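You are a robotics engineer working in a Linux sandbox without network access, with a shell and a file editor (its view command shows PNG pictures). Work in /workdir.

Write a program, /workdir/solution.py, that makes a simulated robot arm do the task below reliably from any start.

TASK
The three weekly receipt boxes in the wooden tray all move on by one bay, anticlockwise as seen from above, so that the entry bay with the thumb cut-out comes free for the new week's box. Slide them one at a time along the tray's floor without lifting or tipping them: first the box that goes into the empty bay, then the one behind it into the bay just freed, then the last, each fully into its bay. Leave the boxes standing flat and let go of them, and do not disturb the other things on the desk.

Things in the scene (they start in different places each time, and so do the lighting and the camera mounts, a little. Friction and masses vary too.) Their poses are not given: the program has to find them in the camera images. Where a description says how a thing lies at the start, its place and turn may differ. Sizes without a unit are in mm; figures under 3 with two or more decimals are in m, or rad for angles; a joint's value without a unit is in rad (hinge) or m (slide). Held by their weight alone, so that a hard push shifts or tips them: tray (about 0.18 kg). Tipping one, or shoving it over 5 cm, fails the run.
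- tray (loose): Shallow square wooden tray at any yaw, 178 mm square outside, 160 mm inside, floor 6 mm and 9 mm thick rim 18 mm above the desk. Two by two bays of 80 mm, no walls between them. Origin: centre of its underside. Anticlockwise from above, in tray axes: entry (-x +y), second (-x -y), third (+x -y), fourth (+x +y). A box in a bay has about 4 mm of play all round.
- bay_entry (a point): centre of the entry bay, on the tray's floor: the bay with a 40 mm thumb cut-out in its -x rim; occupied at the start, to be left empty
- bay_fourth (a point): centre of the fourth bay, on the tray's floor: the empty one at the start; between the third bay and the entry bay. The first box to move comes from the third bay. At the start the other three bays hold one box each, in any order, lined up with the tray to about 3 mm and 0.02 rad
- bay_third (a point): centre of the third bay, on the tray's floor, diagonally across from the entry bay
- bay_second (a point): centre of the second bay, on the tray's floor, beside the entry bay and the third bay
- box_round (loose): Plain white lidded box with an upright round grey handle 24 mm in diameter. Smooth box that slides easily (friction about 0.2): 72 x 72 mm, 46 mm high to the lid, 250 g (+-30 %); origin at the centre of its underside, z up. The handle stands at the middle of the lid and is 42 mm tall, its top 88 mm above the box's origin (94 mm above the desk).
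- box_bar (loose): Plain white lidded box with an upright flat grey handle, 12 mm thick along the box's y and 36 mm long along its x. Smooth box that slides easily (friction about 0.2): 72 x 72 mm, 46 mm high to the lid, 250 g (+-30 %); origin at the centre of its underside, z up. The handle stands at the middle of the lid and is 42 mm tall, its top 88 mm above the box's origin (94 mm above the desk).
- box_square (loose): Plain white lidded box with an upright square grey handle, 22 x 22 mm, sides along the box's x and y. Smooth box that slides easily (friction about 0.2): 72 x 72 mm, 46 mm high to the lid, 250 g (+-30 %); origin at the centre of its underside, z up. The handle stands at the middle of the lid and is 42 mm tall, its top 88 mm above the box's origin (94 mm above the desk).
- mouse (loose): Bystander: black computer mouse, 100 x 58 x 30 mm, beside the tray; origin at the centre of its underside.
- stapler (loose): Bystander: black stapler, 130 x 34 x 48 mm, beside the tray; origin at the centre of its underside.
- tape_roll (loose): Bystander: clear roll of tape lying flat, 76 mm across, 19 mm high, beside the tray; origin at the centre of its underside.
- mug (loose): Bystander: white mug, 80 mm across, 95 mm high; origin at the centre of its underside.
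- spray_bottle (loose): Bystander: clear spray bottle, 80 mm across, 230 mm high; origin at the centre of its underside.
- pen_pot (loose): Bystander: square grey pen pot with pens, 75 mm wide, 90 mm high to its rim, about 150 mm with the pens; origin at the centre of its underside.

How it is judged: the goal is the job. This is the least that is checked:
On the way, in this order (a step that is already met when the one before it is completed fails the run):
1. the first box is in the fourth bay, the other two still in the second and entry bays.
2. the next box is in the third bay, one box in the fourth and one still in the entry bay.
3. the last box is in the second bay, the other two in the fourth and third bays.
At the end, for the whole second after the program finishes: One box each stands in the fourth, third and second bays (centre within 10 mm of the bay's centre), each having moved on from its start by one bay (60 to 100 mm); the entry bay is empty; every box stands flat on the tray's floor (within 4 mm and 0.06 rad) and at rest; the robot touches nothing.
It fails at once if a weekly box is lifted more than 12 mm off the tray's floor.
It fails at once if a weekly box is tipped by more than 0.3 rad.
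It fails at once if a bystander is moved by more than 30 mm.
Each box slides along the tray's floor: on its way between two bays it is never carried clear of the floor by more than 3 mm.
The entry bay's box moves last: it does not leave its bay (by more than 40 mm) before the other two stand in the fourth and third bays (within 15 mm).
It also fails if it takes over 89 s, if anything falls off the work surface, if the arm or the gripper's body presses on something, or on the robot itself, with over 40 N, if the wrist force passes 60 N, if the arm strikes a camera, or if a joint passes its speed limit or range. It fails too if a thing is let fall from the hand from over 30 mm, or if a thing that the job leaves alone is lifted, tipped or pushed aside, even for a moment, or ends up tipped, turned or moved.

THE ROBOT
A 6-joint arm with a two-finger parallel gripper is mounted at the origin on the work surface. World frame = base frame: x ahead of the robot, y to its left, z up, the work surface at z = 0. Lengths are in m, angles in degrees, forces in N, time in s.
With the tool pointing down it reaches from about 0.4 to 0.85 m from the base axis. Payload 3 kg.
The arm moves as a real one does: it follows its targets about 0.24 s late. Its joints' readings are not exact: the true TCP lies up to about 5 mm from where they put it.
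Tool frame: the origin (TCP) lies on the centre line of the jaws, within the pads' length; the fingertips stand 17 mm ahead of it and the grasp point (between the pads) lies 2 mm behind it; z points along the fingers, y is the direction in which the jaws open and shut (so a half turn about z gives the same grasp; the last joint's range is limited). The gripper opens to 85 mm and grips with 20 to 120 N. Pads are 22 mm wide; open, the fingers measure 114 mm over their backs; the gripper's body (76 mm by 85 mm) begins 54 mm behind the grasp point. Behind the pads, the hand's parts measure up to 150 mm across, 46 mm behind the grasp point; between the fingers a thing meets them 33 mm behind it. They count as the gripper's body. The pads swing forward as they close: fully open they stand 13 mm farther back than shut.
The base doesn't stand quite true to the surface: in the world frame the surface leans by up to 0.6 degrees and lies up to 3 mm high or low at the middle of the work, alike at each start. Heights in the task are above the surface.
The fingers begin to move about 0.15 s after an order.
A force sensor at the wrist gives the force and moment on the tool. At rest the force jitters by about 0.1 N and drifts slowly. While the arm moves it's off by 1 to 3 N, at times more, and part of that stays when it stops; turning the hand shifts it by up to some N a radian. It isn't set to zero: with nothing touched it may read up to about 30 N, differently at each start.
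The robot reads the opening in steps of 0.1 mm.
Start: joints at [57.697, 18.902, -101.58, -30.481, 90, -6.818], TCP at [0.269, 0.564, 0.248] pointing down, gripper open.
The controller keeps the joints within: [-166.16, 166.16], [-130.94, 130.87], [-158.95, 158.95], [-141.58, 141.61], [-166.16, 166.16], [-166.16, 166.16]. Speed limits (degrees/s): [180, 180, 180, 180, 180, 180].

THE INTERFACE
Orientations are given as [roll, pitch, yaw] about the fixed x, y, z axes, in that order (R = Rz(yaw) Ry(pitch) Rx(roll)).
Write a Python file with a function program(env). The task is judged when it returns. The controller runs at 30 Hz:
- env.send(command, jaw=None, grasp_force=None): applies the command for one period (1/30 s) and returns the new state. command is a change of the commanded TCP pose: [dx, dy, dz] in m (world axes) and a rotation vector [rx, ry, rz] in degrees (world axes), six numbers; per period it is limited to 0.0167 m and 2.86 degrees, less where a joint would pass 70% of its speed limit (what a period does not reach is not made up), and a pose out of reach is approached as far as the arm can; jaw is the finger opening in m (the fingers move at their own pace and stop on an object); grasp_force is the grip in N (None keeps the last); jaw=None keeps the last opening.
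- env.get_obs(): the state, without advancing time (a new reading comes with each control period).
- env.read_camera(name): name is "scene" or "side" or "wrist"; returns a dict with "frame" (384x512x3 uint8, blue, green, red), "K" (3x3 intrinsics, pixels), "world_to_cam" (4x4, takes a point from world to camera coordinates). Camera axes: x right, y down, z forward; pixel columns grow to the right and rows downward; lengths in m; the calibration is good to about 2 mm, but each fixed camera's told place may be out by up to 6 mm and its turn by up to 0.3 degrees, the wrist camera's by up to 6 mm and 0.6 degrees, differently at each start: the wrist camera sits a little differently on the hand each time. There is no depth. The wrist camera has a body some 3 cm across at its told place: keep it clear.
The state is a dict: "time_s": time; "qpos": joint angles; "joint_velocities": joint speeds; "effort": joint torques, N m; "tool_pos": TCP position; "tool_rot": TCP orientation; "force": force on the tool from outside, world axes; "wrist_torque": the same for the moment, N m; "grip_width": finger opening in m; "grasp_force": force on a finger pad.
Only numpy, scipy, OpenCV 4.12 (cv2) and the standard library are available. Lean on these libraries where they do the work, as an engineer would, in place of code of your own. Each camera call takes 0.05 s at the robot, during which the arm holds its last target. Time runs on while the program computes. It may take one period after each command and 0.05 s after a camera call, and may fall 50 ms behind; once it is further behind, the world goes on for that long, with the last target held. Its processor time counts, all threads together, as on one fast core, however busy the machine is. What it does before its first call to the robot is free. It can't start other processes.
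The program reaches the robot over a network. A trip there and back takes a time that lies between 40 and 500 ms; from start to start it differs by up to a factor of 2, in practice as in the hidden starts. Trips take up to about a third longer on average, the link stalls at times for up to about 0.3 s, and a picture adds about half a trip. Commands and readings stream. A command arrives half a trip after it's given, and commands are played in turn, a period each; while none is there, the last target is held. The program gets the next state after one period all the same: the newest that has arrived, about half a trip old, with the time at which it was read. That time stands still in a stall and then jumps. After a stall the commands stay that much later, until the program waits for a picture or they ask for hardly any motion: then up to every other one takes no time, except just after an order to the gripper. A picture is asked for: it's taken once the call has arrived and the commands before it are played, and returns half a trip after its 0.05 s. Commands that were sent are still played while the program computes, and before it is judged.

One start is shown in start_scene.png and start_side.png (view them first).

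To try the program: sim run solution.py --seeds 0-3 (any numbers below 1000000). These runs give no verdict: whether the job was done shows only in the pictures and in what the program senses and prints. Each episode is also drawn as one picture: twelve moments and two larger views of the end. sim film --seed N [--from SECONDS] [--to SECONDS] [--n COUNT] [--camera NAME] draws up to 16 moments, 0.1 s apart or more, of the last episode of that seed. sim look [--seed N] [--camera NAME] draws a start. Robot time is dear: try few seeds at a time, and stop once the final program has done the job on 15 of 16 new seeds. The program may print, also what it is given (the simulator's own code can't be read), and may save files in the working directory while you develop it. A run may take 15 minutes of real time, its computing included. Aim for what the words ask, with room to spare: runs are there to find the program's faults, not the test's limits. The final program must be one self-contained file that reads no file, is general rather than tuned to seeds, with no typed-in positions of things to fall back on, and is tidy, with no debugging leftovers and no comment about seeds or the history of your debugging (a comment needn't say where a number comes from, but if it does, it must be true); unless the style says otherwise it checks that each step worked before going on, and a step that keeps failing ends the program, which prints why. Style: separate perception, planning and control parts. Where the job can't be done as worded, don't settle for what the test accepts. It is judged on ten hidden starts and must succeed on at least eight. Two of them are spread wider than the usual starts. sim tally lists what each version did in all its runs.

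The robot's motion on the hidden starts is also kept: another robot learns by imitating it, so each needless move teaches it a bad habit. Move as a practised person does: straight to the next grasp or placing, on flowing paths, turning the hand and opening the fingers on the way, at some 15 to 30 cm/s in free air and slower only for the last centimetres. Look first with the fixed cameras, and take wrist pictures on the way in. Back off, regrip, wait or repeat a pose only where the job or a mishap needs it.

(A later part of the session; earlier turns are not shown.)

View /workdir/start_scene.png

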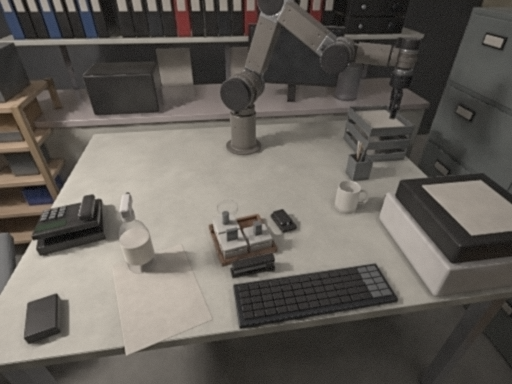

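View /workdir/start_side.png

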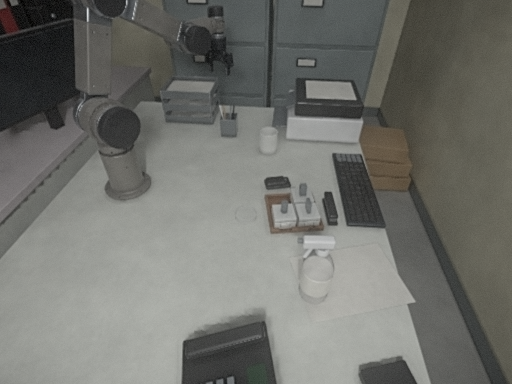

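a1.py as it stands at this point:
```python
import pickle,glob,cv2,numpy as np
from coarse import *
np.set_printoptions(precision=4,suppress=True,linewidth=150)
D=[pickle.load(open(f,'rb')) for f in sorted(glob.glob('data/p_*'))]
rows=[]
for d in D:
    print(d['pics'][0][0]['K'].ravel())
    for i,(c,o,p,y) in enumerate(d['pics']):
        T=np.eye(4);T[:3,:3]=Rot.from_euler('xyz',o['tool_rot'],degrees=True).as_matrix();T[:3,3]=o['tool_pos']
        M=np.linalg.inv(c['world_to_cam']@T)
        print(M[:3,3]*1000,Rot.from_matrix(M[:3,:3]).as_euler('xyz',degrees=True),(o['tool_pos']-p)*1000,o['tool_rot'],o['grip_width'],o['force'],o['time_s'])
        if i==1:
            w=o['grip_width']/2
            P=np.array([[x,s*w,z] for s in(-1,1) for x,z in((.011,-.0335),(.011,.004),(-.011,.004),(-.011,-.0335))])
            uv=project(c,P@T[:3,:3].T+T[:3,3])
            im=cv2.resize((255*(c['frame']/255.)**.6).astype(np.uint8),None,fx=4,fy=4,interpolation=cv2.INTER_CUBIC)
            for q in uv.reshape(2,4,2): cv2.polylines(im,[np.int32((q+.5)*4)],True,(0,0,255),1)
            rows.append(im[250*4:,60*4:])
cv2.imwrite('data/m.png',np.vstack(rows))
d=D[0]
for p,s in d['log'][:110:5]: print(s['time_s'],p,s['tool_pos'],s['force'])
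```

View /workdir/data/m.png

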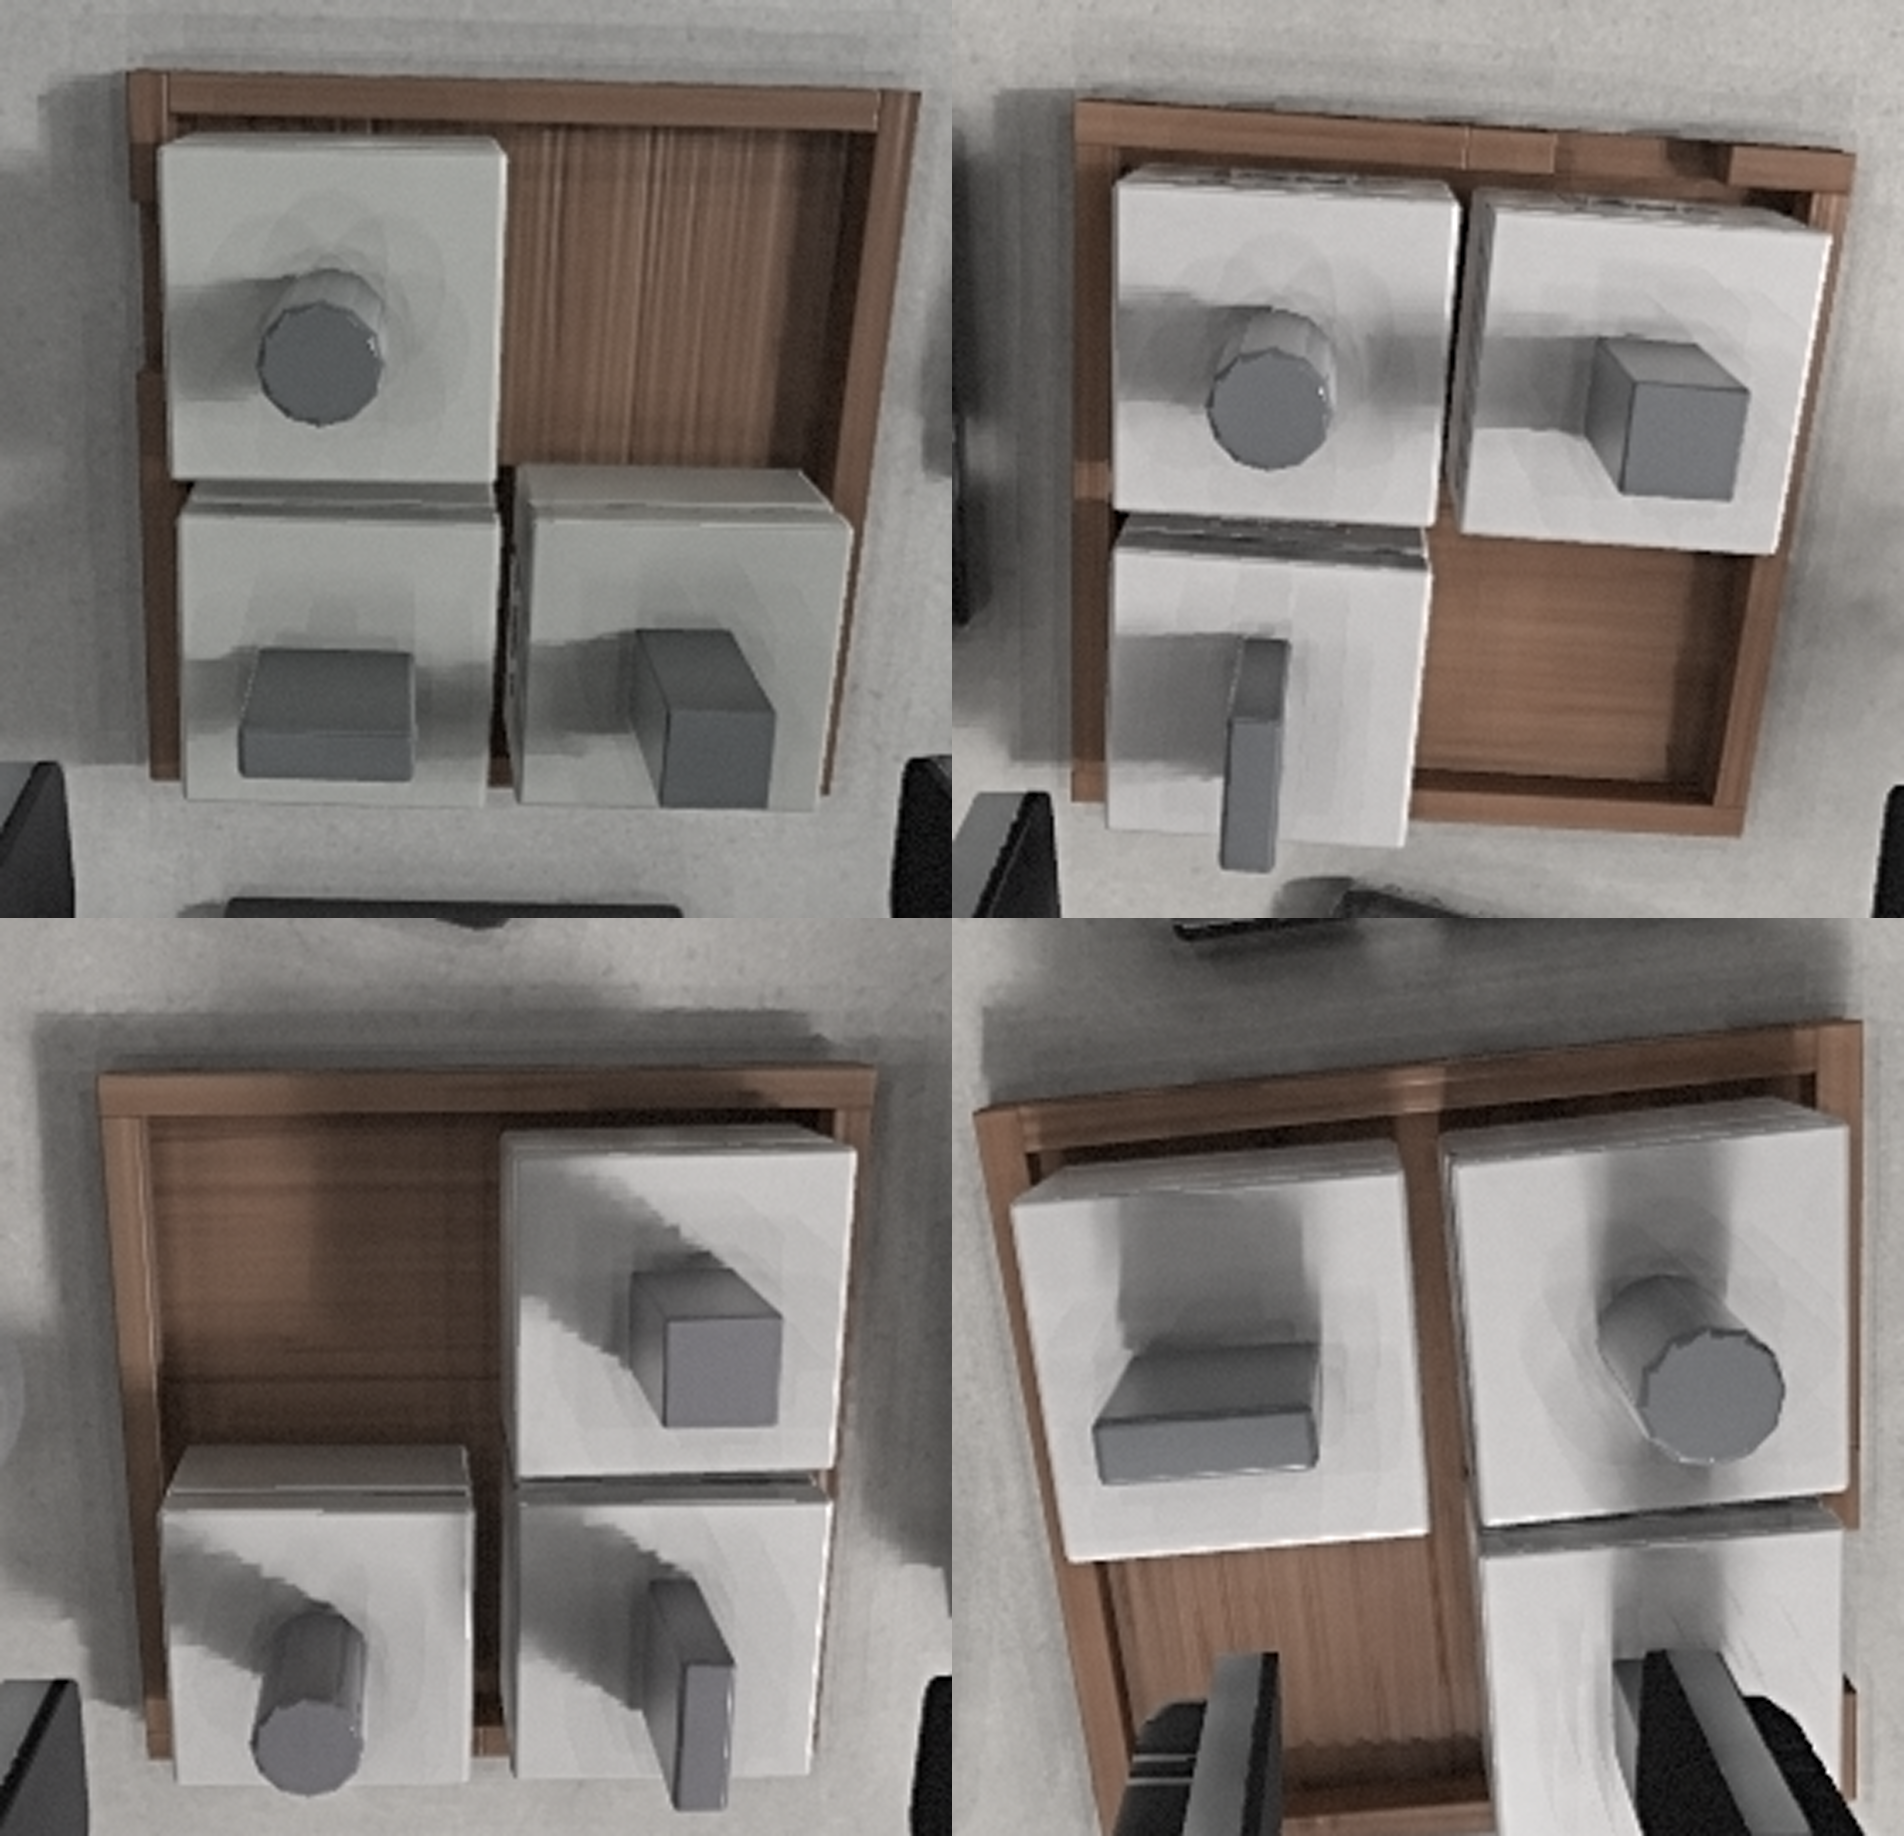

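```bash
cd /workdir; cat > solution.py <<'E'
"""Move the three receipt boxes in the tray on by one bay, anticlockwise.

The fixed cameras find the tray roughly. A wrist picture on the way in measures the tray, the
boxes and where the camera sits relative to the fingers. Each box is then held by its handle and
slid along the floor, and a wrist picture taken while the fingers open checks where it stands.

Units are m, rad, N and s unless a name says otherwise.
"""
from dataclasses import dataclass, replace
from itertools import permutations

import cv2
import numpy as np
from scipy.optimize import least_squares
from scipy.spatial.transform import Rotation

cv2.setNumThreads(1)

# ------------------------------------------------------------------------------------------------
# The things, in tray axes
# ------------------------------------------------------------------------------------------------
TRAY_HALF, INNER_HALF, BOX_HALF = 0.089, 0.080, 0.036
FLOOR_Z, RIM_Z, LID_Z, HANDLE_Z = 0.006, 0.018, 0.052, 0.094
CUT_OUT_HALF = 0.020
BAYS = {"entry": np.array([-0.04, 0.04]), "second": np.array([-0.04, -0.04]),
        "third": np.array([0.04, -0.04]), "fourth": np.array([0.04, 0.04])}
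MOVES = (("third", "fourth"), ("second", "third"), ("entry", "second"))   # of boxes 0, 1 and 2


def rectangle(half_x, half_y):
    return np.array([[1, 1], [-1, 1], [-1, -1], [1, -1]]) * [half_x, half_y]


def circle(radius, corners=16):
    angles = np.linspace(0, 2 * np.pi, corners, endpoint=False)
    return radius * np.c_[np.cos(angles), np.sin(angles)]


def prism(outline, bottom, top):
    return np.array([[x, y, z] for z in (bottom, top) for x, y in outline])


HANDLES = {"round": circle(0.012), "bar": rectangle(0.018, 0.006), "square": rectangle(0.011, 0.011)}
TRAY_SOLID = prism(rectangle(TRAY_HALF, TRAY_HALF), 0, RIM_Z)
BOX_SOLID = prism(rectangle(BOX_HALF, BOX_HALF), FLOOR_Z, LID_Z)

# The finger pads, in tool axes. Each has a dark rubber face on a light metal plate.
FULL_OPENING = 0.085
PAD_HALF_WIDTH, PAD_LENGTH = 0.011, 0.0375
TIP_Z_OPEN, TIP_Z_SHUT = 0.004, 0.017
RUBBER_THICKNESS, PAD_THICKNESS = 0.0015, 0.0075


class StepFailed(Exception):
    """A step did not work; the message says why."""


def rigid(rotation, position):
    matrix = np.eye(4)
    matrix[:3, :3], matrix[:3, 3] = rotation.as_matrix(), position
    return matrix


def transform(matrix, points):
    return points @ matrix[:3, :3].T + matrix[:3, 3]


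@dataclass(frozen=True)
class Layout:
    """Where the tray and the boxes stand."""
    tray: np.ndarray        # x, y, z, roll, pitch, yaw in the world
    boxes: np.ndarray       # a row of x, y, yaw for each box, in tray axes
    handles: tuple = ("square",) * 3

    @property
    def tray_to_world(self):
        return rigid(Rotation.from_euler("xyz", self.tray[3:]), self.tray[:3])

    @property
    def yaw(self):
        return self.tray[5]

    def with_box_at(self, box, xy):
        boxes = self.boxes.copy()
        boxes[box, :2] = xy
        return replace(self, boxes=boxes)

    def with_handle(self, box, handle):
        return replace(self, handles=self.handles[:box] + (handle,) + self.handles[box + 1:])

    def to_tray(self, points, owners):
        """Points given in their owners' axes (a box's number, or -1 for the tray), in tray axes."""
        x, y, yaw = np.vstack([self.boxes, np.zeros(3)])[owners].T
        cos, sin = np.cos(yaw), np.sin(yaw)
        return np.c_[x + cos * points[:, 0] - sin * points[:, 1],
                     y + sin * points[:, 0] + cos * points[:, 1], points[:, 2]]

    def to_world(self, points, owners):
        return transform(self.tray_to_world, self.to_tray(points, owners))


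def starting_layout(xy, yaw):
    return Layout(np.r_[xy, 0, 0, 0, yaw], np.array([np.r_[BAYS[bay], 0] for bay, _ in MOVES]))


# ------------------------------------------------------------------------------------------------
# Perception: pictures
# ------------------------------------------------------------------------------------------------
class Picture:
    """A frame with its camera model, and a mask of what the fingers hide."""

    def __init__(self, frame, K, world_to_cam):
        self.frame, self.K, self.world_to_cam = frame, np.asarray(K), np.asarray(world_to_cam)
        self.hidden = np.zeros(frame.shape[:2], np.uint8)

    @property
    def cam_to_world(self):
        return np.linalg.inv(self.world_to_cam)

    def project(self, points):
        pixels = transform(self.world_to_cam, points) @ self.K.T
        return pixels[..., :2] / pixels[..., 2:]

    def rays(self, pixels):
        return np.c_[pixels, np.ones(len(pixels))] @ np.linalg.inv(self.K).T @ self.world_to_cam[:3, :3]

    def shows(self, pixels, margin=6):
        height, width = self.hidden.shape
        inside = np.all((pixels > margin) & (pixels < [width - margin, height - margin]), axis=1)
        return inside & (lookup(self.hidden, pixels[:, None])[:, 0] == 0)

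    def shrunk(self, factor):
        K = self.K.copy()
        K[:2] /= factor
        K[:2, 2] += 0.5 / factor - 0.5
        frame = cv2.resize(self.frame, None, fx=1 / factor, fy=1 / factor, interpolation=cv2.INTER_AREA)
        return Picture(frame, K, self.world_to_cam)


def read_picture(env, name):
    shot = env.read_camera(name)
    return Picture(shot["frame"], shot["K"], shot["world_to_cam"])


def lookup(image, pixels):
    return cv2.remap(image, pixels.astype(np.float32), None, cv2.INTER_LINEAR)


def fill_hull(image, pixels, value):
    hull = cv2.convexHull(np.round(pixels * 16).astype(np.int32))
    cv2.fillConvexPoly(image, hull, value, cv2.LINE_AA, shift=4)


def wood_map(picture):
    """How brown each pixel is, from 0 to 1, once the mostly grey scene is balanced to neutral."""
    image = cv2.GaussianBlur(picture.frame, (0, 0), 0.7).astype(np.float32)
    pixels = image[::8, ::8].reshape(-1, 3)
    grey = np.median(pixels[pixels.sum(1) >= np.median(pixels.sum(1))], axis=0)
    blue, green, red = cv2.split(image * (grey.mean() / grey))
    warmth = (red - blue) / (red + blue + 20)
    return np.clip((warmth - 0.04) / 0.10, 0, 1) * (red - green > 0.3 * (red - blue))


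# ------------------------------------------------------------------------------------------------
# Perception: finding the tray by its colour
# ------------------------------------------------------------------------------------------------
def brownest_spot(pictures):
    """The place within the arm's reach where all pictures show a tray-sized patch of wood."""
    cell = 0.008
    x, y = np.meshgrid(np.arange(0.25, 0.95, cell), np.arange(-0.6, 0.6, cell))
    grid = np.dstack([x, y, np.full_like(x, RIM_Z)])
    size = int(2.4 * TRAY_HALF / cell) | 1
    votes = (np.hypot(x, y) < 0.9).astype(np.float32)
    for picture in pictures:
        votes *= cv2.blur(lookup(wood_map(picture), picture.project(grid)), (size, size)) + 0.002
    return grid.reshape(-1, 3)[cv2.GaussianBlur(votes, (0, 0), 3).argmax(), :2]


def match_tray(pictures, xy, yaws, search):
    """Matches the wood that three boxes leave visible, within `search` of xy and at these yaws.

    Returns the best starting layout and its correlation."""
    block = prism(HANDLES["square"], LID_Z, HANDLE_Z)
    solids = np.vstack([TRAY_SOLID] + [solid + np.r_[BAYS[bay], 0]
                                       for bay, _ in MOVES for solid in (BOX_SOLID, block)])
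    centre = np.r_[xy, RIM_Z]
    scores = np.zeros((len(yaws), len(pictures)))
    places = np.zeros((len(yaws), len(pictures), 2))
    for j, picture in enumerate(pictures):
        eye = picture.cam_to_world[:3, 3]
        scale = picture.K[0, 0] / transform(picture.world_to_cam, centre)[2]
        half, slack, middle = int(0.14 * scale), int(search * scale), picture.project(centre)
        window = cv2.getRectSubPix(wood_map(picture), (2 * (half + slack) + 1,) * 2, tuple(middle))
        for i, yaw in enumerate(yaws):
            corners = picture.project(transform(starting_layout(xy, yaw).tray_to_world, solids))
            template = np.zeros((2 * half + 1,) * 2, np.uint8)
            for k, solid in enumerate(corners.reshape(-1, 8, 2) - middle + half):
                fill_hull(template, solid, 255 if k == 0 else 0)
            match = cv2.matchTemplate(window, template.astype(np.float32), cv2.TM_CCOEFF_NORMED)
            _, scores[i, j], _, shift = cv2.minMaxLoc(match)
            ray = picture.rays((middle + shift - slack)[None])[0]
            places[i, j] = (eye + ray * (RIM_Z - eye[2]) / ray[2])[:2]
    best = scores.sum(1).argmax()
    place = np.average(places[best], axis=0, weights=np.maximum(scores[best], 0.01) ** 4)
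    return starting_layout(place, yaws[best]), scores[best].max()


def find_tray(pictures):
    """A rough layout from the fixed cameras."""
    layout, score = match_tray(pictures, brownest_spot(pictures), np.radians(np.arange(0, 360, 5)), 0.08)
    if score < 0.5:
        raise StepFailed(f"the fixed cameras do not show the tray (match {score:.2f})")
    return layout


# ------------------------------------------------------------------------------------------------
# Perception: fitting models to edges
# ------------------------------------------------------------------------------------------------
class EdgeImage:
    """The gradient of a frame's blue channel, where wood, handles and rubber are all dark.

    A model edge is given by pixels along it and unit normals that point to its brighter side."""
    WEAK, STRONG = 2.0, 12.0    # grey levels per pixel

    def __init__(self, frame):
        blue = cv2.GaussianBlur(frame[..., 0].astype(np.float32), (0, 0), 0.8)
        self.gradient = np.dstack([cv2.Sobel(blue, cv2.CV_32F, *order, scale=1 / 8)
                                   for order in ((1, 0), (0, 1))])

    def slope(self, pixels, normals):
        gradient = lookup(self.gradient, pixels)
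        return gradient[..., 0] * normals[:, :1] + gradient[..., 1] * normals[:, 1:]

    def score(self, placings, normals):
        """How well each of several placings (points x placings x 2) lies on edges, up to 1."""
        return np.tanh(self.slope(placings, normals) / self.STRONG).mean(0)

    def nearest(self, pixels, normals, reach):
        """The distance along each normal to the best edge within reach, and a weight for it."""
        step = 0.5
        offsets = np.arange(-reach - step, reach + 1.5 * step, step)
        slope = self.slope(pixels[:, None] + offsets[:, None] * normals[:, None], normals)
        before, at, after = slope[:, :-2], slope[:, 1:-1], slope[:, 2:]
        merit = at * (at >= before) * (at > after) * (at > self.WEAK)
        pick = np.arange(len(pixels)), (merit * np.exp(-0.5 * (offsets[1:-1] / reach) ** 2)).argmax(1)
        bend = np.minimum(before[pick] - 2 * at[pick] + after[pick], -1e-6)
        distance = offsets[1:-1][pick[1]] + step * np.clip((before[pick] - after[pick]) / (2 * bend), -1, 1)
        return distance, np.minimum(merit[pick] / self.STRONG, 1)

    def fit(self, pixels_of, normals, start, prior, spread, reaches):
        """Adjusts parameters until `pixels_of` them lie on edges, held loosely to prior +- spread.

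        Returns the parameters and, for each point, whether an edge bears it out."""
        x = (start - prior) / spread
        for reach in reaches:
            pixels = pixels_of(prior + x * spread)
            distance, weight = self.nearest(pixels, normals, reach)
            targets, tolerance = pixels + distance[:, None] * normals, reach / 3

            def residuals(x):
                miss = ((pixels_of(prior + x * spread) - targets) * normals).sum(1)
                return np.r_[weight * miss / np.sqrt(1 + (miss / tolerance) ** 2), x]

            x = least_squares(residuals, x, method="lm", xtol=1e-2, ftol=1e-2).x
        distance, weight = self.nearest(pixels_of(prior + x * spread), normals, 2)
        return prior + x * spread, (weight > 0) & (np.abs(distance) < 1.2)


def sample_edge(start, end, spacing):
    count = max(1, round(np.linalg.norm(end - start) / spacing))
    return start + ((np.arange(count) + 0.5) / count)[:, None] * (end - start)


def normal_away_from(point, start, end):
    """The unit normal of an image line that points away from a point."""
    normal = np.array([end[1] - start[1], start[0] - end[0]]) / (np.linalg.norm(end - start) + 1e-9)
    return normal if normal @ (start - point) > 0 else -normal


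# ------------------------------------------------------------------------------------------------
# Perception: the wrist camera's place on the hand
# ------------------------------------------------------------------------------------------------
def pad_edges(picture, opening):
    """Points on the edges of the fully open pads, in tool axes, and their normals in a picture."""
    points, normals = [], []
    front, tip, heel = PAD_HALF_WIDTH, TIP_Z_OPEN, TIP_Z_OPEN - PAD_LENGTH
    face, plate, back = opening / 2 + np.array([0, RUBBER_THICKNESS, PAD_THICKNESS])
    rubber, metal = (0, face, tip - 0.01), (front, (plate + back) / 2, tip - 0.01)
    # Start, end, a point on one side, and +1 if that side is the darker.
    edges = [((front - 0.002, face, tip), (0.002 - front, face, tip), rubber, 1),
             ((-front, face, tip - 0.003), (-front, face, heel + 0.008), rubber, 1),
             ((front, plate, tip - 0.002), (front, plate, heel + 0.002), metal, -1),
             ((front, back, tip - 0.017), (front, back, heel + 0.002), metal, -1),
             ((front, plate + 0.001, heel), (front, back - 0.001, heel), metal, -1)]
    for side in (-1, 1):
        for *corners, sign in edges:
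            corners = np.array(corners) * [1, side, 1]
            start, end, beside = picture.project(corners)
            samples = sample_edge(corners[0], corners[1], 0.001)
            points += list(samples)
            normals += [sign * normal_away_from(beside, start, end)] * len(samples)
    return np.array(points), np.array(normals)


class WristCamera:
    """Takes wrist pictures, and corrects their told pose by where the pads appear in them."""

    def __init__(self, env):
        """The arm must be at rest with its fingers fully open."""
        self.env = env
        self.first = read_picture(env, "wrist")
        state = env.get_obs()
        tool = rigid(Rotation.from_euler("xyz", state["tool_rot"], degrees=True), state["tool_pos"])
        self.opening = state["grip_width"]
        self.told_tool_to_cam = self.first.world_to_cam @ tool
        self.tool_to_cam = None

    def look(self, opening):
        """The first look, which calibrates the camera, needs the fingers still fully open."""
        told = read_picture(self.env, "wrist")
        if self.tool_to_cam is None:
            self.calibrate(told)
        tool = told.cam_to_world @ self.told_tool_to_cam
        picture = Picture(told.frame, told.K, self.tool_to_cam @ np.linalg.inv(tool))
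        tip = TIP_Z_SHUT - (TIP_Z_SHUT - TIP_Z_OPEN) * (opening / FULL_OPENING) ** 2.5
        inner = opening / 2 - 0.001
        finger = [(0.013, inner, tip + 0.002), (0.013, inner + 0.016, tip + 0.002),
                  (0.018, inner - 0.004, -0.05), (0.018, 0.075, -0.045)]
        for side in (-1, 1):
            corners = np.vstack([np.array(finger) * [x, side, 1] for x in (-1, 1)])
            fill_hull(picture.hidden, picture.project(transform(tool, corners)), 255)
        return picture

    def calibrate(self, second):
        # In the mean of two pictures the pads stay sharp while what lies behind them fades.
        frame = cv2.addWeighted(self.first.frame, 0.5, second.frame, 0.5, 0)
        picture, edges = Picture(frame, second.K, self.told_tool_to_cam), EdgeImage(frame)
        points, normals = pad_edges(picture, self.opening)

        def mount(error):
            return rigid(Rotation.from_rotvec(error[3:]), error[:3]) @ self.told_tool_to_cam

        def pixels_of(error):
            pixels = transform(mount(error), points) @ picture.K.T
            return pixels[:, :2] / pixels[:, 2:]

        across, along = np.arange(-0.009, 0.0091, 0.0006), np.arange(-0.006, 0.0061, 0.002)
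        shifts = np.stack(np.meshgrid(across, across, along), -1).reshape(-1, 3)
        placings = picture.project(points[::3, None] + shifts @ self.told_tool_to_cam[:3, :3])
        start = np.r_[shifts[edges.score(placings, normals[::3]).argmax()], 0, 0, 0]
        spread = np.r_[[0.004] * 3, [0.004] * 3]
        error, found = edges.fit(pixels_of, normals, start, np.zeros(6), spread, (3, 2, 2))
        if found.mean() < 0.4:
            raise StepFailed(f"the wrist camera does not show the finger pads ({found.mean():.0%} found)")
        self.tool_to_cam = mount(error)


# ------------------------------------------------------------------------------------------------
# Perception: measuring the tray and the boxes in a wrist picture
# ------------------------------------------------------------------------------------------------
DESK, WOOD, WHITE, GREY = range(4)
CONTRAST = {(WOOD, DESK): 1, (WHITE, WOOD): -1, (GREY, WHITE): 1, (GREY, DESK): 1}   # +1: lighter behind
TRAY_SPREAD = np.array([0.01, 0.01, 0.005, 0.006, 0.006, 0.05])
BOX_SPREAD = np.array([0.004, 0.004, 0.012])


@dataclass
class Outline:
    """Visible points on the silhouettes of the things, each in its owner's axes."""
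    points: np.ndarray
    owners: np.ndarray
    normals: np.ndarray
    materials: np.ndarray

    def only(self, chosen):
        return Outline(self.points[chosen], self.owners[chosen], self.normals[chosen], self.materials[chosen])


def cast_rays(picture, layout, pixels):
    """The material, the owner and the camera depth of what the layout puts at each pixel."""
    blocks = [((-TRAY_HALF, -TRAY_HALF, 0), (TRAY_HALF, TRAY_HALF, FLOOR_Z), WOOD, -1)]
    wall = np.array([(INNER_HALF, -TRAY_HALF, 0), (TRAY_HALF, TRAY_HALF, RIM_Z)])
    for corners in (wall, wall[:, [1, 0, 2]], wall * [-1, 1, 1], wall[:, [1, 0, 2]] * [1, -1, 1]):
        blocks.append((*corners, WOOD, -1))
    for box, (x, y, _) in enumerate(layout.boxes):
        handle = prism(HANDLES[layout.handles[box]], LID_Z, HANDLE_Z)
        for solid, material in ((BOX_SOLID, WHITE), (handle, GREY)):
            blocks.append((solid.min(0) + [x, y, 0], solid.max(0) + [x, y, 0], material, box))
    low, high, materials, owners = map(np.array, zip(*blocks))
    to_tray = np.linalg.inv(layout.tray_to_world)
    eye = transform(to_tray, picture.cam_to_world[:3, 3])
    rays = (picture.rays(pixels) @ to_tray[:3, :3].T)[:, None] + 1e-12
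    a, b = (low - eye) / rays, (high - eye) / rays
    enter, leave = np.minimum(a, b).max(2), np.maximum(a, b).min(2)
    depths = np.where(enter < leave, enter, np.inf)
    first, depth = depths.argmin(1), depths.min(1)
    return np.where(np.isfinite(depth), materials[first], DESK), owners[first], depth


def visible_outline(picture, layout, of_owners=(-1, 0, 1, 2)):
    """The silhouette points that stand out against what the layout puts behind them."""
    rows = []
    for owner in of_owners:
        solids = [(TRAY_SOLID, WOOD, 0.003)] if owner < 0 else [
            (BOX_SOLID, WHITE, 0.003), (prism(HANDLES[layout.handles[owner]], LID_Z, HANDLE_Z), GREY, 0.002)]
        for solid, material, spacing in solids:
            corners = picture.project(layout.to_world(solid, np.full(len(solid), owner)))
            hull = cv2.convexHull(corners.astype(np.float32), returnPoints=False)[:, 0]
            for a, b in zip(hull, np.roll(hull, 1)):
                normal = normal_away_from(corners.mean(0), corners[a], corners[b])
                rows += [(point, owner, normal, material) for point in sample_edge(solid[a], solid[b], spacing)]
    outline = Outline(*map(np.array, zip(*rows)))
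    world = layout.to_world(outline.points, outline.owners)
    pixels, depth = picture.project(world), transform(picture.world_to_cam, world)[:, 2]
    inside, inside_owner, _ = cast_rays(picture, layout, pixels - 2 * outline.normals)
    behind, _, behind_depth = cast_rays(picture, layout, pixels + 3 * outline.normals)
    # Rays are cast at blocks, so beside the round handle they may meet its block's corner, not the lid.
    behind[(outline.materials == GREY) & (behind == GREY)] = WHITE
    signs = np.array([CONTRAST.get(pair, 0) for pair in zip(outline.materials, behind)])
    outline.normals *= signs[:, None]
    at_cut_out = ((outline.owners < 0) & (outline.points[:, 0] < -INNER_HALF)
                  & (np.abs(outline.points[:, 1] - BAYS["entry"][1]) < CUT_OUT_HALF + 0.003))
    rim_in_front = (outline.materials == WHITE) & (behind_depth < depth - 0.004)
    return outline.only((signs != 0) & (inside == outline.materials) & (inside_owner == outline.owners)
                        & ~at_cut_out & ~rim_in_front & picture.shows(pixels))


def fit_layout(picture, edges, layout, outline, reaches, tray_spread=TRAY_SPREAD):
    """The layout that best lies on the edges, and which points of the outline bear it out."""
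    def unpack(values):
        return replace(layout, tray=values[:6], boxes=values[6:].reshape(-1, 3))

    def pixels_of(values):
        return picture.project(unpack(values).to_world(outline.points, outline.owners))

    start = np.r_[layout.tray, layout.boxes.ravel()]
    spread = np.r_[tray_spread, np.tile(BOX_SPREAD, len(layout.boxes))]
    values, found = edges.fit(pixels_of, outline.normals, start, start, spread, reaches)
    return unpack(values), found


def search_box(picture, edges, layout, box):
    """The best place for a box within 6 mm of where the layout has it, and a score for it."""
    outline = visible_outline(picture, layout, [box])
    on_handle = outline.materials == GREY
    if on_handle.sum() < 10:
        return layout.boxes[box, :2], 0.0
    steps = np.arange(-0.006, 0.0061, 0.0006)
    shifts = np.stack(np.meshgrid(steps, steps, [0]), -1).reshape(-1, 3)
    points = layout.to_tray(outline.points, outline.owners)[:, None] + shifts
    placings = picture.project(transform(layout.tray_to_world, points))
    score = (edges.score(placings, outline.normals)
             + edges.score(placings[on_handle], outline.normals[on_handle])) / 2
    return layout.boxes[box, :2] + shifts[score.argmax(), :2], score.max()


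def fit_rim(picture, edges, layout):
    return fit_layout(picture, edges, layout, visible_outline(picture, layout, [-1]), (9, 5, 3))[0]


def fit_all(picture, edges, layout, needed, tray_spread=TRAY_SPREAD):
    """Refines the whole layout. The needed owners must be borne out by the picture."""
    outline = visible_outline(picture, layout)
    layout, found = fit_layout(picture, edges, layout, outline, (3, 2), tray_spread)
    for owner in needed:
        own = found[outline.owners == owner]
        if own.sum() < 15 or own.mean() < 0.5:
            name = "the tray" if owner < 0 else f"box {owner + 1}"
            raise StepFailed(f"{name} is not clear in the wrist picture ({own.sum()} of {len(own)} edge points)")
    return layout


def survey_start(picture, rough):
    """Measures the starting layout from above and tells the handles apart."""
    yaws = rough.yaw + np.radians(np.add.outer([0, 90, 180, 270], np.arange(-9, 10, 3)).ravel())
    layout, _ = match_tray([picture.shrunk(3)], rough.tray[:2], yaws, 0.04)
    edges = EdgeImage(picture.frame)
    layout = fit_rim(picture, edges, layout)
    trials = {(box, handle): search_box(picture, edges, layout.with_handle(box, handle), box)
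              for box in range(len(MOVES)) for handle in HANDLES}
    handles = max(permutations(HANDLES), key=lambda order: sum(trials[key][1] for key in enumerate(order)))
    for box, handle in enumerate(handles):
        layout = layout.with_handle(box, handle).with_box_at(box, trials[box, handle][0])
    return fit_all(picture, edges, layout, needed=(-1, 0, 1, 2))


def survey_again(picture, layout, box):
    """Measures the layout from above after a mishap, with one box anywhere between its two bays."""
    edges = EdgeImage(picture.frame)
    layout = fit_rim(picture, edges, layout)
    places = np.linspace(*(BAYS[bay] for bay in MOVES[box]), 9)
    trials = [search_box(picture, edges, layout.with_box_at(box, place), box) for place in places]
    layout = layout.with_box_at(box, max(trials, key=lambda trial: trial[1])[0])
    return fit_all(picture, edges, layout, needed=(-1, box))


def survey_close(picture, layout, box):
    """Measures the box between the fingers, and what little of the tray shows from so low."""
    return fit_all(picture, EdgeImage(picture.frame), layout, needed=(box,),
                   tray_spread=np.array([0.001, 0.001, 0.001, 0.002, 0.002, 0.003]))
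E
cat > a2.py <<'E'
import pickle,glob,time,cv2,numpy as np
from solution import *
import solution as S
np.set_printoptions(precision=2,suppress=True,linewidth=170)
def P(c): return Picture(c['frame'],c['K'],c['world_to_cam'])
def draw(pic,L,s=2):
    im=cv2.resize(pic.frame,None,fx=s,fy=s,interpolation=cv2.INTER_CUBIC)
    im[cv2.resize(pic.hidden,None,fx=s,fy=s)>0,0]+=40
    o=visible_outline(pic,L); px=pic.project(L.to_world(o.points,o.owners))
    d,w=EdgeImage(pic.frame).nearest(px,o.normals,2)
    for p,ok in zip(px,(w>0)&(abs(d)<1.2)): cv2.circle(im,tuple(np.int32(((p+.5)*s-.5)*16)),18,(0,255,0) if ok else (0,0,255),-1,cv2.LINE_AA,4)
    return im
def drawpads(im,cam,s=2):
    pic=Picture(cam.first.frame,cam.first.K,cam.tool_to_cam); pts,n=pad_edges(pic,cam.opening)
    for p in pic.project(pts): cv2.circle(im,tuple(np.int32(((p+.5)*s-.5)*16)),12,(0,255,255),-1,cv2.LINE_AA,4)
def show(L): print('  tray',L.tray[:3]*1000,np.degrees(L.tray[3:]),'boxes',(L.boxes*[1000,1000,57.3]).ravel(),L.handles)
class Fake:
    def read_camera(s,n): return s.c
    def get_obs(s): return s.o
if __name__=='__main__':
  ims=[]
  for f in sorted(glob.glob('data/p_*')):
    d=pickle.load(open(f,'rb')); t=time.time(); r=find_tray([P(c) for c in d['cams']]); print(time.time()-t); show(r)
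    e=Fake(); e.c,e.o=d['pics'][1][:2]; cam=WristCamera(e); e.c=d['pics'][0][0]
    t=time.time(); pic=cam.look(.085); t1=time.time(); L=survey_start(pic,r); print(t1-t,time.time()-t1); show(L)
    E=cam.tool_to_cam@np.linalg.inv(cam.told_tool_to_cam); print('  mount',E[:3,3]*1000,Rotation.from_matrix(E[:3,:3]).as_rotvec(degrees=True))
    im=draw(pic,L); drawpads(im,cam); row=[im]
    for i in (2,3,4):
        e.c=d['pics'][i][0]; pic=cam.look(d['pics'][i][1]['grip_width']); ed=EdgeImage(pic.frame)
        L2=fit_all(pic,ed,fit_rim(pic,ed,L),()); show(L2)
    row.append(draw(pic,L2)); ims.append(np.hstack(row))
  cv2.imwrite('data/m.png',np.vstack(ims))
E
python a2.py
```

View /workdir/data/m.png

```text
0.2622952461242676
  tray [559.48 112.86   0.  ] [  0.   0. 265.] boxes [ 40. -40.   0. -40. -40.   0. -40.  40.   0.] ('square', 'square', 'square')
0.09368610382080078 0.2313995361328125
  tray [572.1   94.41  -1.76] [ -0.15  -0.45 262.48] boxes [ 39.9  -39.81   0.24 -38.48 -40.05  -0.2  -40.22  37.17   0.43] ('square', 'bar', 'round')
  mount [-2.03  0.59 -2.84] [-0.07  0.13 -0.08]
  tray [572.3   94.84  -1.6 ] [  0.01  -0.96 262.47] boxes [ 40.   -39.71   0.31 -37.93 -39.82  -0.36 -39.59  37.7    0.68] ('square', 'bar', 'round')
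  tray [573.22  92.43  -1.77] [  0.05  -0.21 262.79] boxes [ 38.17 -39.74  -0.07 -39.65 -40.4   -0.39 -41.09  39.04   0.14] ('square', 'bar', 'round')
  tray [570.98  94.74  -4.28] [ -0.2   -0.6  262.51] boxes [ 39.46 -39.03   0.02 -40.04 -39.93  -0.17 -41.74  37.98   0.46] ('square', 'bar', 'round')
0.27300262451171875
  tray [ 587.43 -134.18    0.  ] [  0.   0. 190.] boxes [ 40. -40.   0. -40. -40.   0. -40.  40.   0.] ('square', 'square', 'square')
0.08609485626220703 0.2514660358428955
  tray [ 591.37 -144.43   -2.61] [  0.48  -0.16 188.  ] boxes [ 42.92 -37.84  -0.38 -38.65 -38.08  -0.02 -38.24  39.47  -0.52] ('bar', 'round', 'square')
  mount [ 2.48  3.6  -2.21] [-0.06 -0.27 -0.23]
  tray [ 591.68 -144.22   -2.24] [  0.71  -0.13 188.02] boxes [ 43.24 -37.75  -0.89 -38.9  -37.39   0.54 -38.26  39.75  -0.71] ('bar', 'round', 'square')
  tray [ 591.38 -145.15   -2.  ] [  0.63   0.07 188.08] boxes [ 41.62 -38.38  -0.79 -38.99 -38.1    0.16 -38.89  39.8   -0.46] ('bar', 'round', 'square')
  tray [ 591.37 -144.16   -2.53] [  0.35   0.26 188.12] boxes [ 41.43 -38.38  -0.9  -39.34 -38.     0.32 -39.24  40.13  -0.48] ('bar', 'round', 'square')
0.25954341888427734
  tray [ 517.64 -133.17    0.  ] [ 0.  0. 30.] boxes [ 40. -40.   0. -40. -40.   0. -40.  40.   0.] ('square', 'square', 'square')
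0.04751181602478027 0.18522024154663086
  tray [ 516.96 -136.15   -6.3 ] [-0.2  -0.14 29.14] boxes [ 37.94 -42.42   0.36 -40.56 -42.53   0.29 -41.92  39.1   -0.55] ('square', 'bar', 'round')
  mount [ 0.51  0.38 -4.01] [-0.04 -0.15 -0.14]
  tray [ 517.54 -135.66   -5.58] [ 0.01 -0.31 29.18] boxes [ 37.86 -42.22   0.48 -38.55 -42.59  -0.13 -42.22  39.41  -0.73] ('square', 'bar', 'round')
  tray [ 519.11 -137.4    -3.66] [ 0.18 -0.29 29.39] boxes [ 38.   -41.77   0.39 -40.99 -42.59   0.53 -40.96  40.29  -0.93] ('square', 'bar', 'round')
  tray [ 517.9  -135.94   -2.93] [-0.46 -0.02 29.3 ] boxes [ 37.75 -41.81   0.83 -41.82 -41.96  -0.04 -42.    40.09  -0.89] ('square', 'bar', 'round')
```

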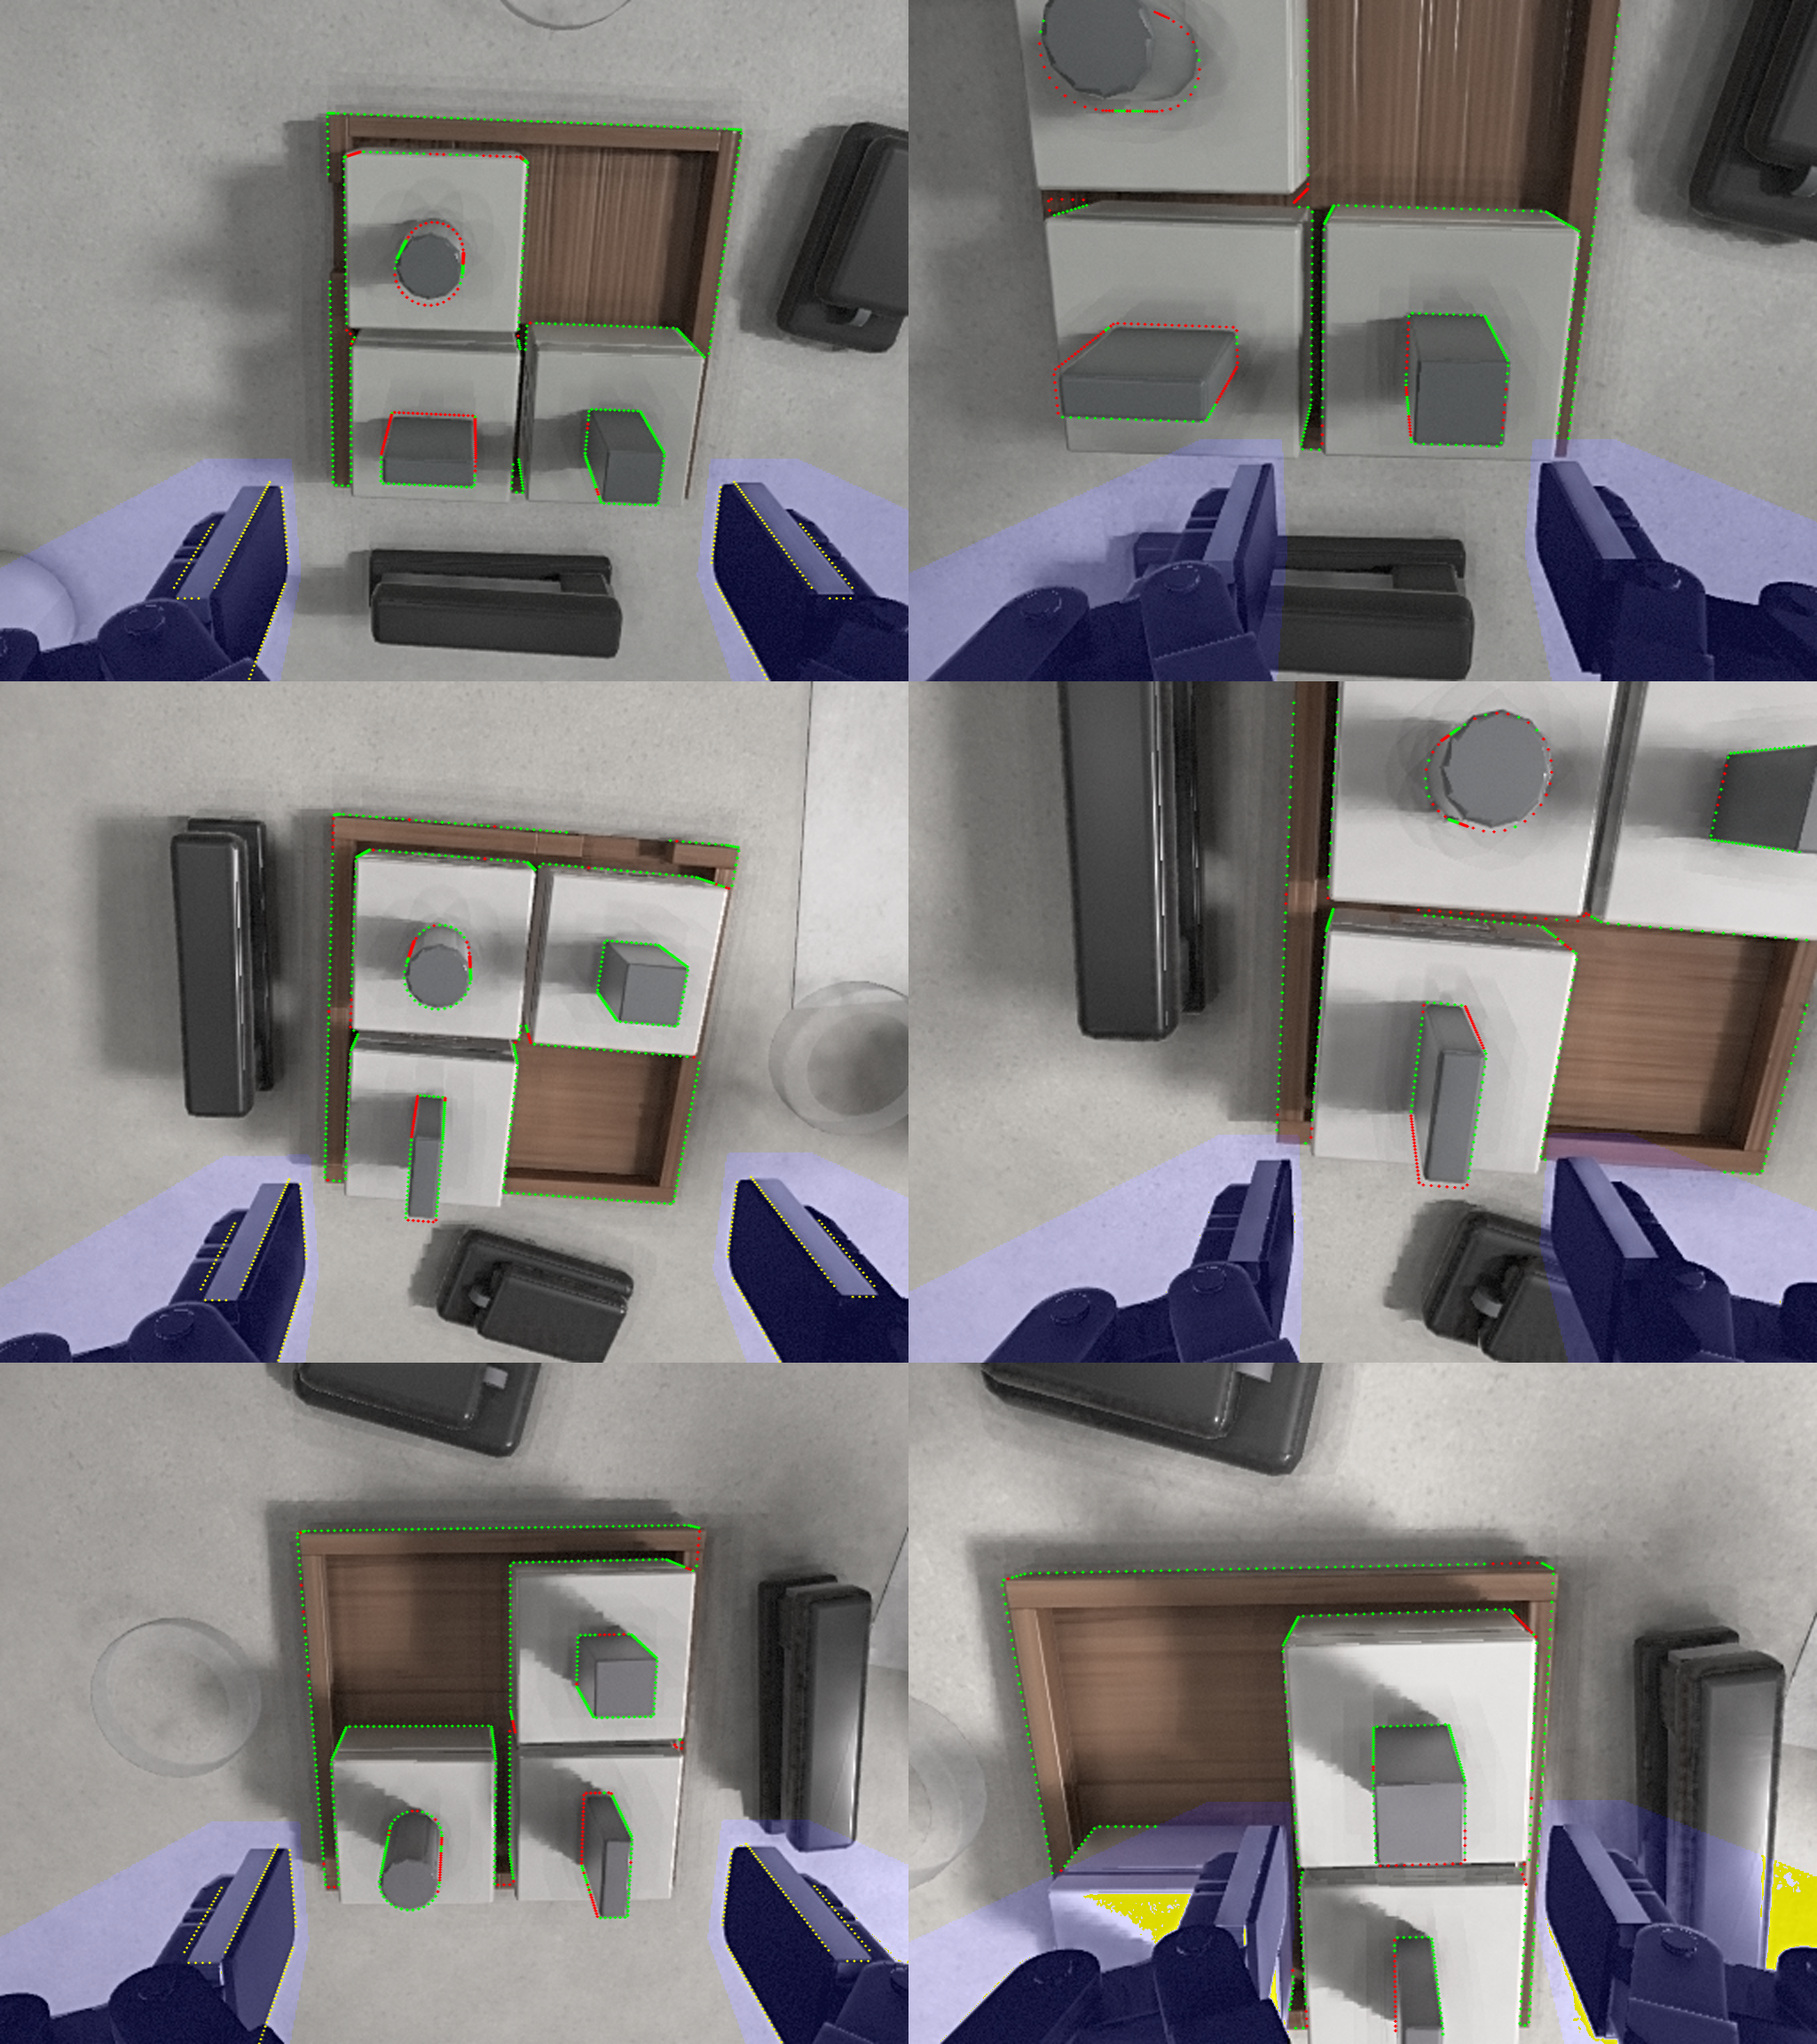

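```bash
cd /workdir; cat > a3.py <<'E'
from a2 import *
items=[];pads=[]
for f in sorted(glob.glob('data/p_*')):
    d=pickle.load(open(f,'rb')); r=find_tray([P(c) for c in d['cams']])
    e=Fake(); e.c,e.o=d['pics'][1][:2]; cam=WristCamera(e); pic=cam.look(.085); L=survey_start(pic,r); pads.append(cam)
    for i in (1,2,3,4):
        e.c=d['pics'][i][0]; pic=cam.look(d['pics'][i][1]['grip_width']); ed=EdgeImage(pic.frame)
        L2=fit_rim(pic,ed,L); o=visible_outline(pic,L2); L2,_=fit_layout(pic,ed,L2,o,(5,4,3)); items.append([pic,ed,L2,visible_outline(pic,L2),f])
names='tray lid body round barx bary sq htop lidz k1 f'.split()
def pix(it,v,g):
    pic,ed,L,o,_=it; L=replace(L,tray=v[:6],boxes=v[6:].reshape(3,3)); p=o.points.copy(); g=g*1e-3
    m=o.materials==WOOD; p[m,:2]*=1+g[0]/TRAY_HALF
    m=o.materials==WHITE; t=(p[m,2:]-FLOOR_Z)/(LID_Z-FLOOR_Z); p[m,:2]*=1+(g[1]*t+g[2]*(1-t))/BOX_HALF; p[m,2:]+=t*g[8]
    for b,h in enumerate(L.handles):
        m=(o.materials==GREY)&(o.owners==b)
        p[m,:2]*={'round':1+g[3]/.012,'bar':1+g[4:6]/[.018,.006],'square':1+g[6]/.011}[h]
        t=(p[m,2]-LID_Z)/.042; p[m,2]+=t*g[7]+(1-t)*g[8]
    q=transform(pic.world_to_cam,L.to_world(p,o.owners)); q=q[:,:2]/q[:,2:]
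    q=q*(1+g[9]*10*(q**2).sum(1,keepdims=True))*(1+g[10]*10)
    return q*pic.K[0,0]+pic.K[:2,2]
sp=np.r_[TRAY_SPREAD,np.tile(BOX_SPREAD,3)]; V0=np.array([np.r_[it[2].tray,it[2].boxes.ravel()] for it in items]); V0[:,3:5]=0
V=np.array([np.r_[it[2].tray,it[2].boxes.ravel()] for it in items]); x=np.r_[np.zeros(11),((V-V0)/sp).ravel()]
for reach in (4,3,3,2,2):
    T=[]
    for it,v in zip(items,V0+x[11:].reshape(-1,15)*sp):
        p=pix(it,v,x[:11]); d,w=it[1].nearest(p,it[3].normals,reach); T.append((p+d[:,None]*it[3].normals,w))
    def res(x):
        r=np.concatenate([w*((pix(it,v,x[:11])-t)*it[3].normals).sum(1) for it,v,(t,w) in zip(items,V0+x[11:].reshape(-1,15)*sp,T)])
        return np.r_[r/np.sqrt(1+(r/reach*3)**2),x[:11]/3,x[11:]]
    x=least_squares(res,x,method='lm',max_nfev=1500).x; print(dict(zip(names,x[:11].round(2).tolist())),np.std(res(x)))
for v in V0+x[11:].reshape(-1,15)*sp: show(Layout(v[:6],v[6:].reshape(3,3)))
E
time python a3.py
```

```text
{'tray': 0.52, 'lid': -0.33, 'body': -0.3, 'round': -0.53, 'barx': -0.86, 'bary': -0.74, 'sq': -0.19, 'htop': 0.46, 'lidz': 0.48, 'k1': -1.03, 'f': 0.15} 0.43176551268178087
{'tray': 0.47, 'lid': -0.32, 'body': -0.27, 'round': -0.51, 'barx': -0.85, 'bary': -0.74, 'sq': -0.19, 'htop': 0.26, 'lidz': 0.3, 'k1': -0.81, 'f': 0.16} 0.35507513644256866
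{'tray': 0.45, 'lid': -0.33, 'body': -0.28, 'round': -0.51, 'barx': -0.88, 'bary': -0.73, 'sq': -0.19, 'htop': 0.25, 'lidz': 0.34, 'k1': -0.81, 'f': 0.19} 0.3535604590858933
{'tray': 0.28, 'lid': -0.37, 'body': -0.32, 'round': -0.49, 'barx': -0.86, 'bary': -0.74, 'sq': -0.2, 'htop': 0.11, 'lidz': 0.2, 'k1': -0.82, 'f': 0.41} 0.27920476921812626
{'tray': 0.29, 'lid': -0.37, 'body': -0.32, 'round': -0.49, 'barx': -0.87, 'bary': -0.74, 'sq': -0.2, 'htop': 0.09, 'lidz': 0.22, 'k1': -0.82, 'f': 0.39} 0.27822312339190386
  tray [571.3   94.41  -2.89] [ -0.16  -0.05 262.48] boxes [ 39.4  -39.19   0.21 -38.88 -40.43  -0.56 -40.49  39.6    0.58] ('square', 'square', 'square')
  tray [571.74  94.64  -2.47] [ -0.09   0.08 262.5 ] boxes [ 39.4  -39.31   0.05 -38.94 -40.43  -0.46 -40.61  39.76   0.42] ('square', 'square', 'square')
  tray [572.95  91.5   -2.85] [  0.11  -0.31 262.57] boxes [ 38.16 -39.1   -0.11 -40.63 -40.28  -0.51 -42.17  39.43   0.26] ('square', 'square', 'square')
  tray [572.22  95.46  -2.66] [ -0.03  -0.13 262.51] boxes [ 39.71 -39.56   0.05 -38.67 -40.59  -0.41 -40.49  39.61   0.64] ('square', 'square', 'square')
  tray [ 590.79 -144.65   -3.68] [ -0.02   0.11 188.01] boxes [ 41.43 -38.37  -1.1  -39.54 -38.73   1.03 -38.8   38.79  -0.56] ('square', 'square', 'square')
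  tray [ 591.18 -144.61   -3.18] [  0.04   0.13 188.05] boxes [ 41.58 -38.44  -1.04 -39.52 -38.58   0.6  -38.87  38.69  -0.57] ('square', 'square', 'square')
  tray [ 591.34 -145.72   -3.31] [  0.19  -0.09 188.12] boxes [ 41.16 -38.81  -0.84 -39.63 -38.74   0.39 -38.78  38.88   0.88] ('square', 'square', 'square')
  tray [ 591.67 -144.34   -2.25] [ -0.31   0.37 187.94] boxes [ 41.45 -39.13  -0.78 -39.81 -39.29   0.86 -38.96  38.23  -0.53] ('square', 'square', 'square')
  tray [ 517.27 -137.03   -4.12] [-0.08 -0.   29.03] boxes [ 38.49 -40.6    0.75 -39.44 -41.16  -0.   -40.72  40.09  -0.73] ('square', 'square', 'square')
  tray [ 517.52 -136.65   -3.66] [-0.1  -0.11 29.18] boxes [ 38.67 -40.86   0.55 -39.35 -41.19  -0.25 -40.65  39.96  -0.81] ('square', 'square', 'square')
  tray [ 518.93 -137.97   -3.69] [-0.31 -0.02 29.04] boxes [ 38.14 -40.76   0.59 -39.26 -40.71   0.   -40.57  40.6   -0.78] ('square', 'square', 'square')
  tray [ 517.31 -136.14   -3.88] [-0.28 -0.   29.22] boxes [ 38.4  -41.52   0.53 -40.49 -42.52   0.05 -41.    39.82  -0.27] ('square', 'square', 'square')

real	1m26.013s
user	1m27.556s
sys	0m0.468s
```

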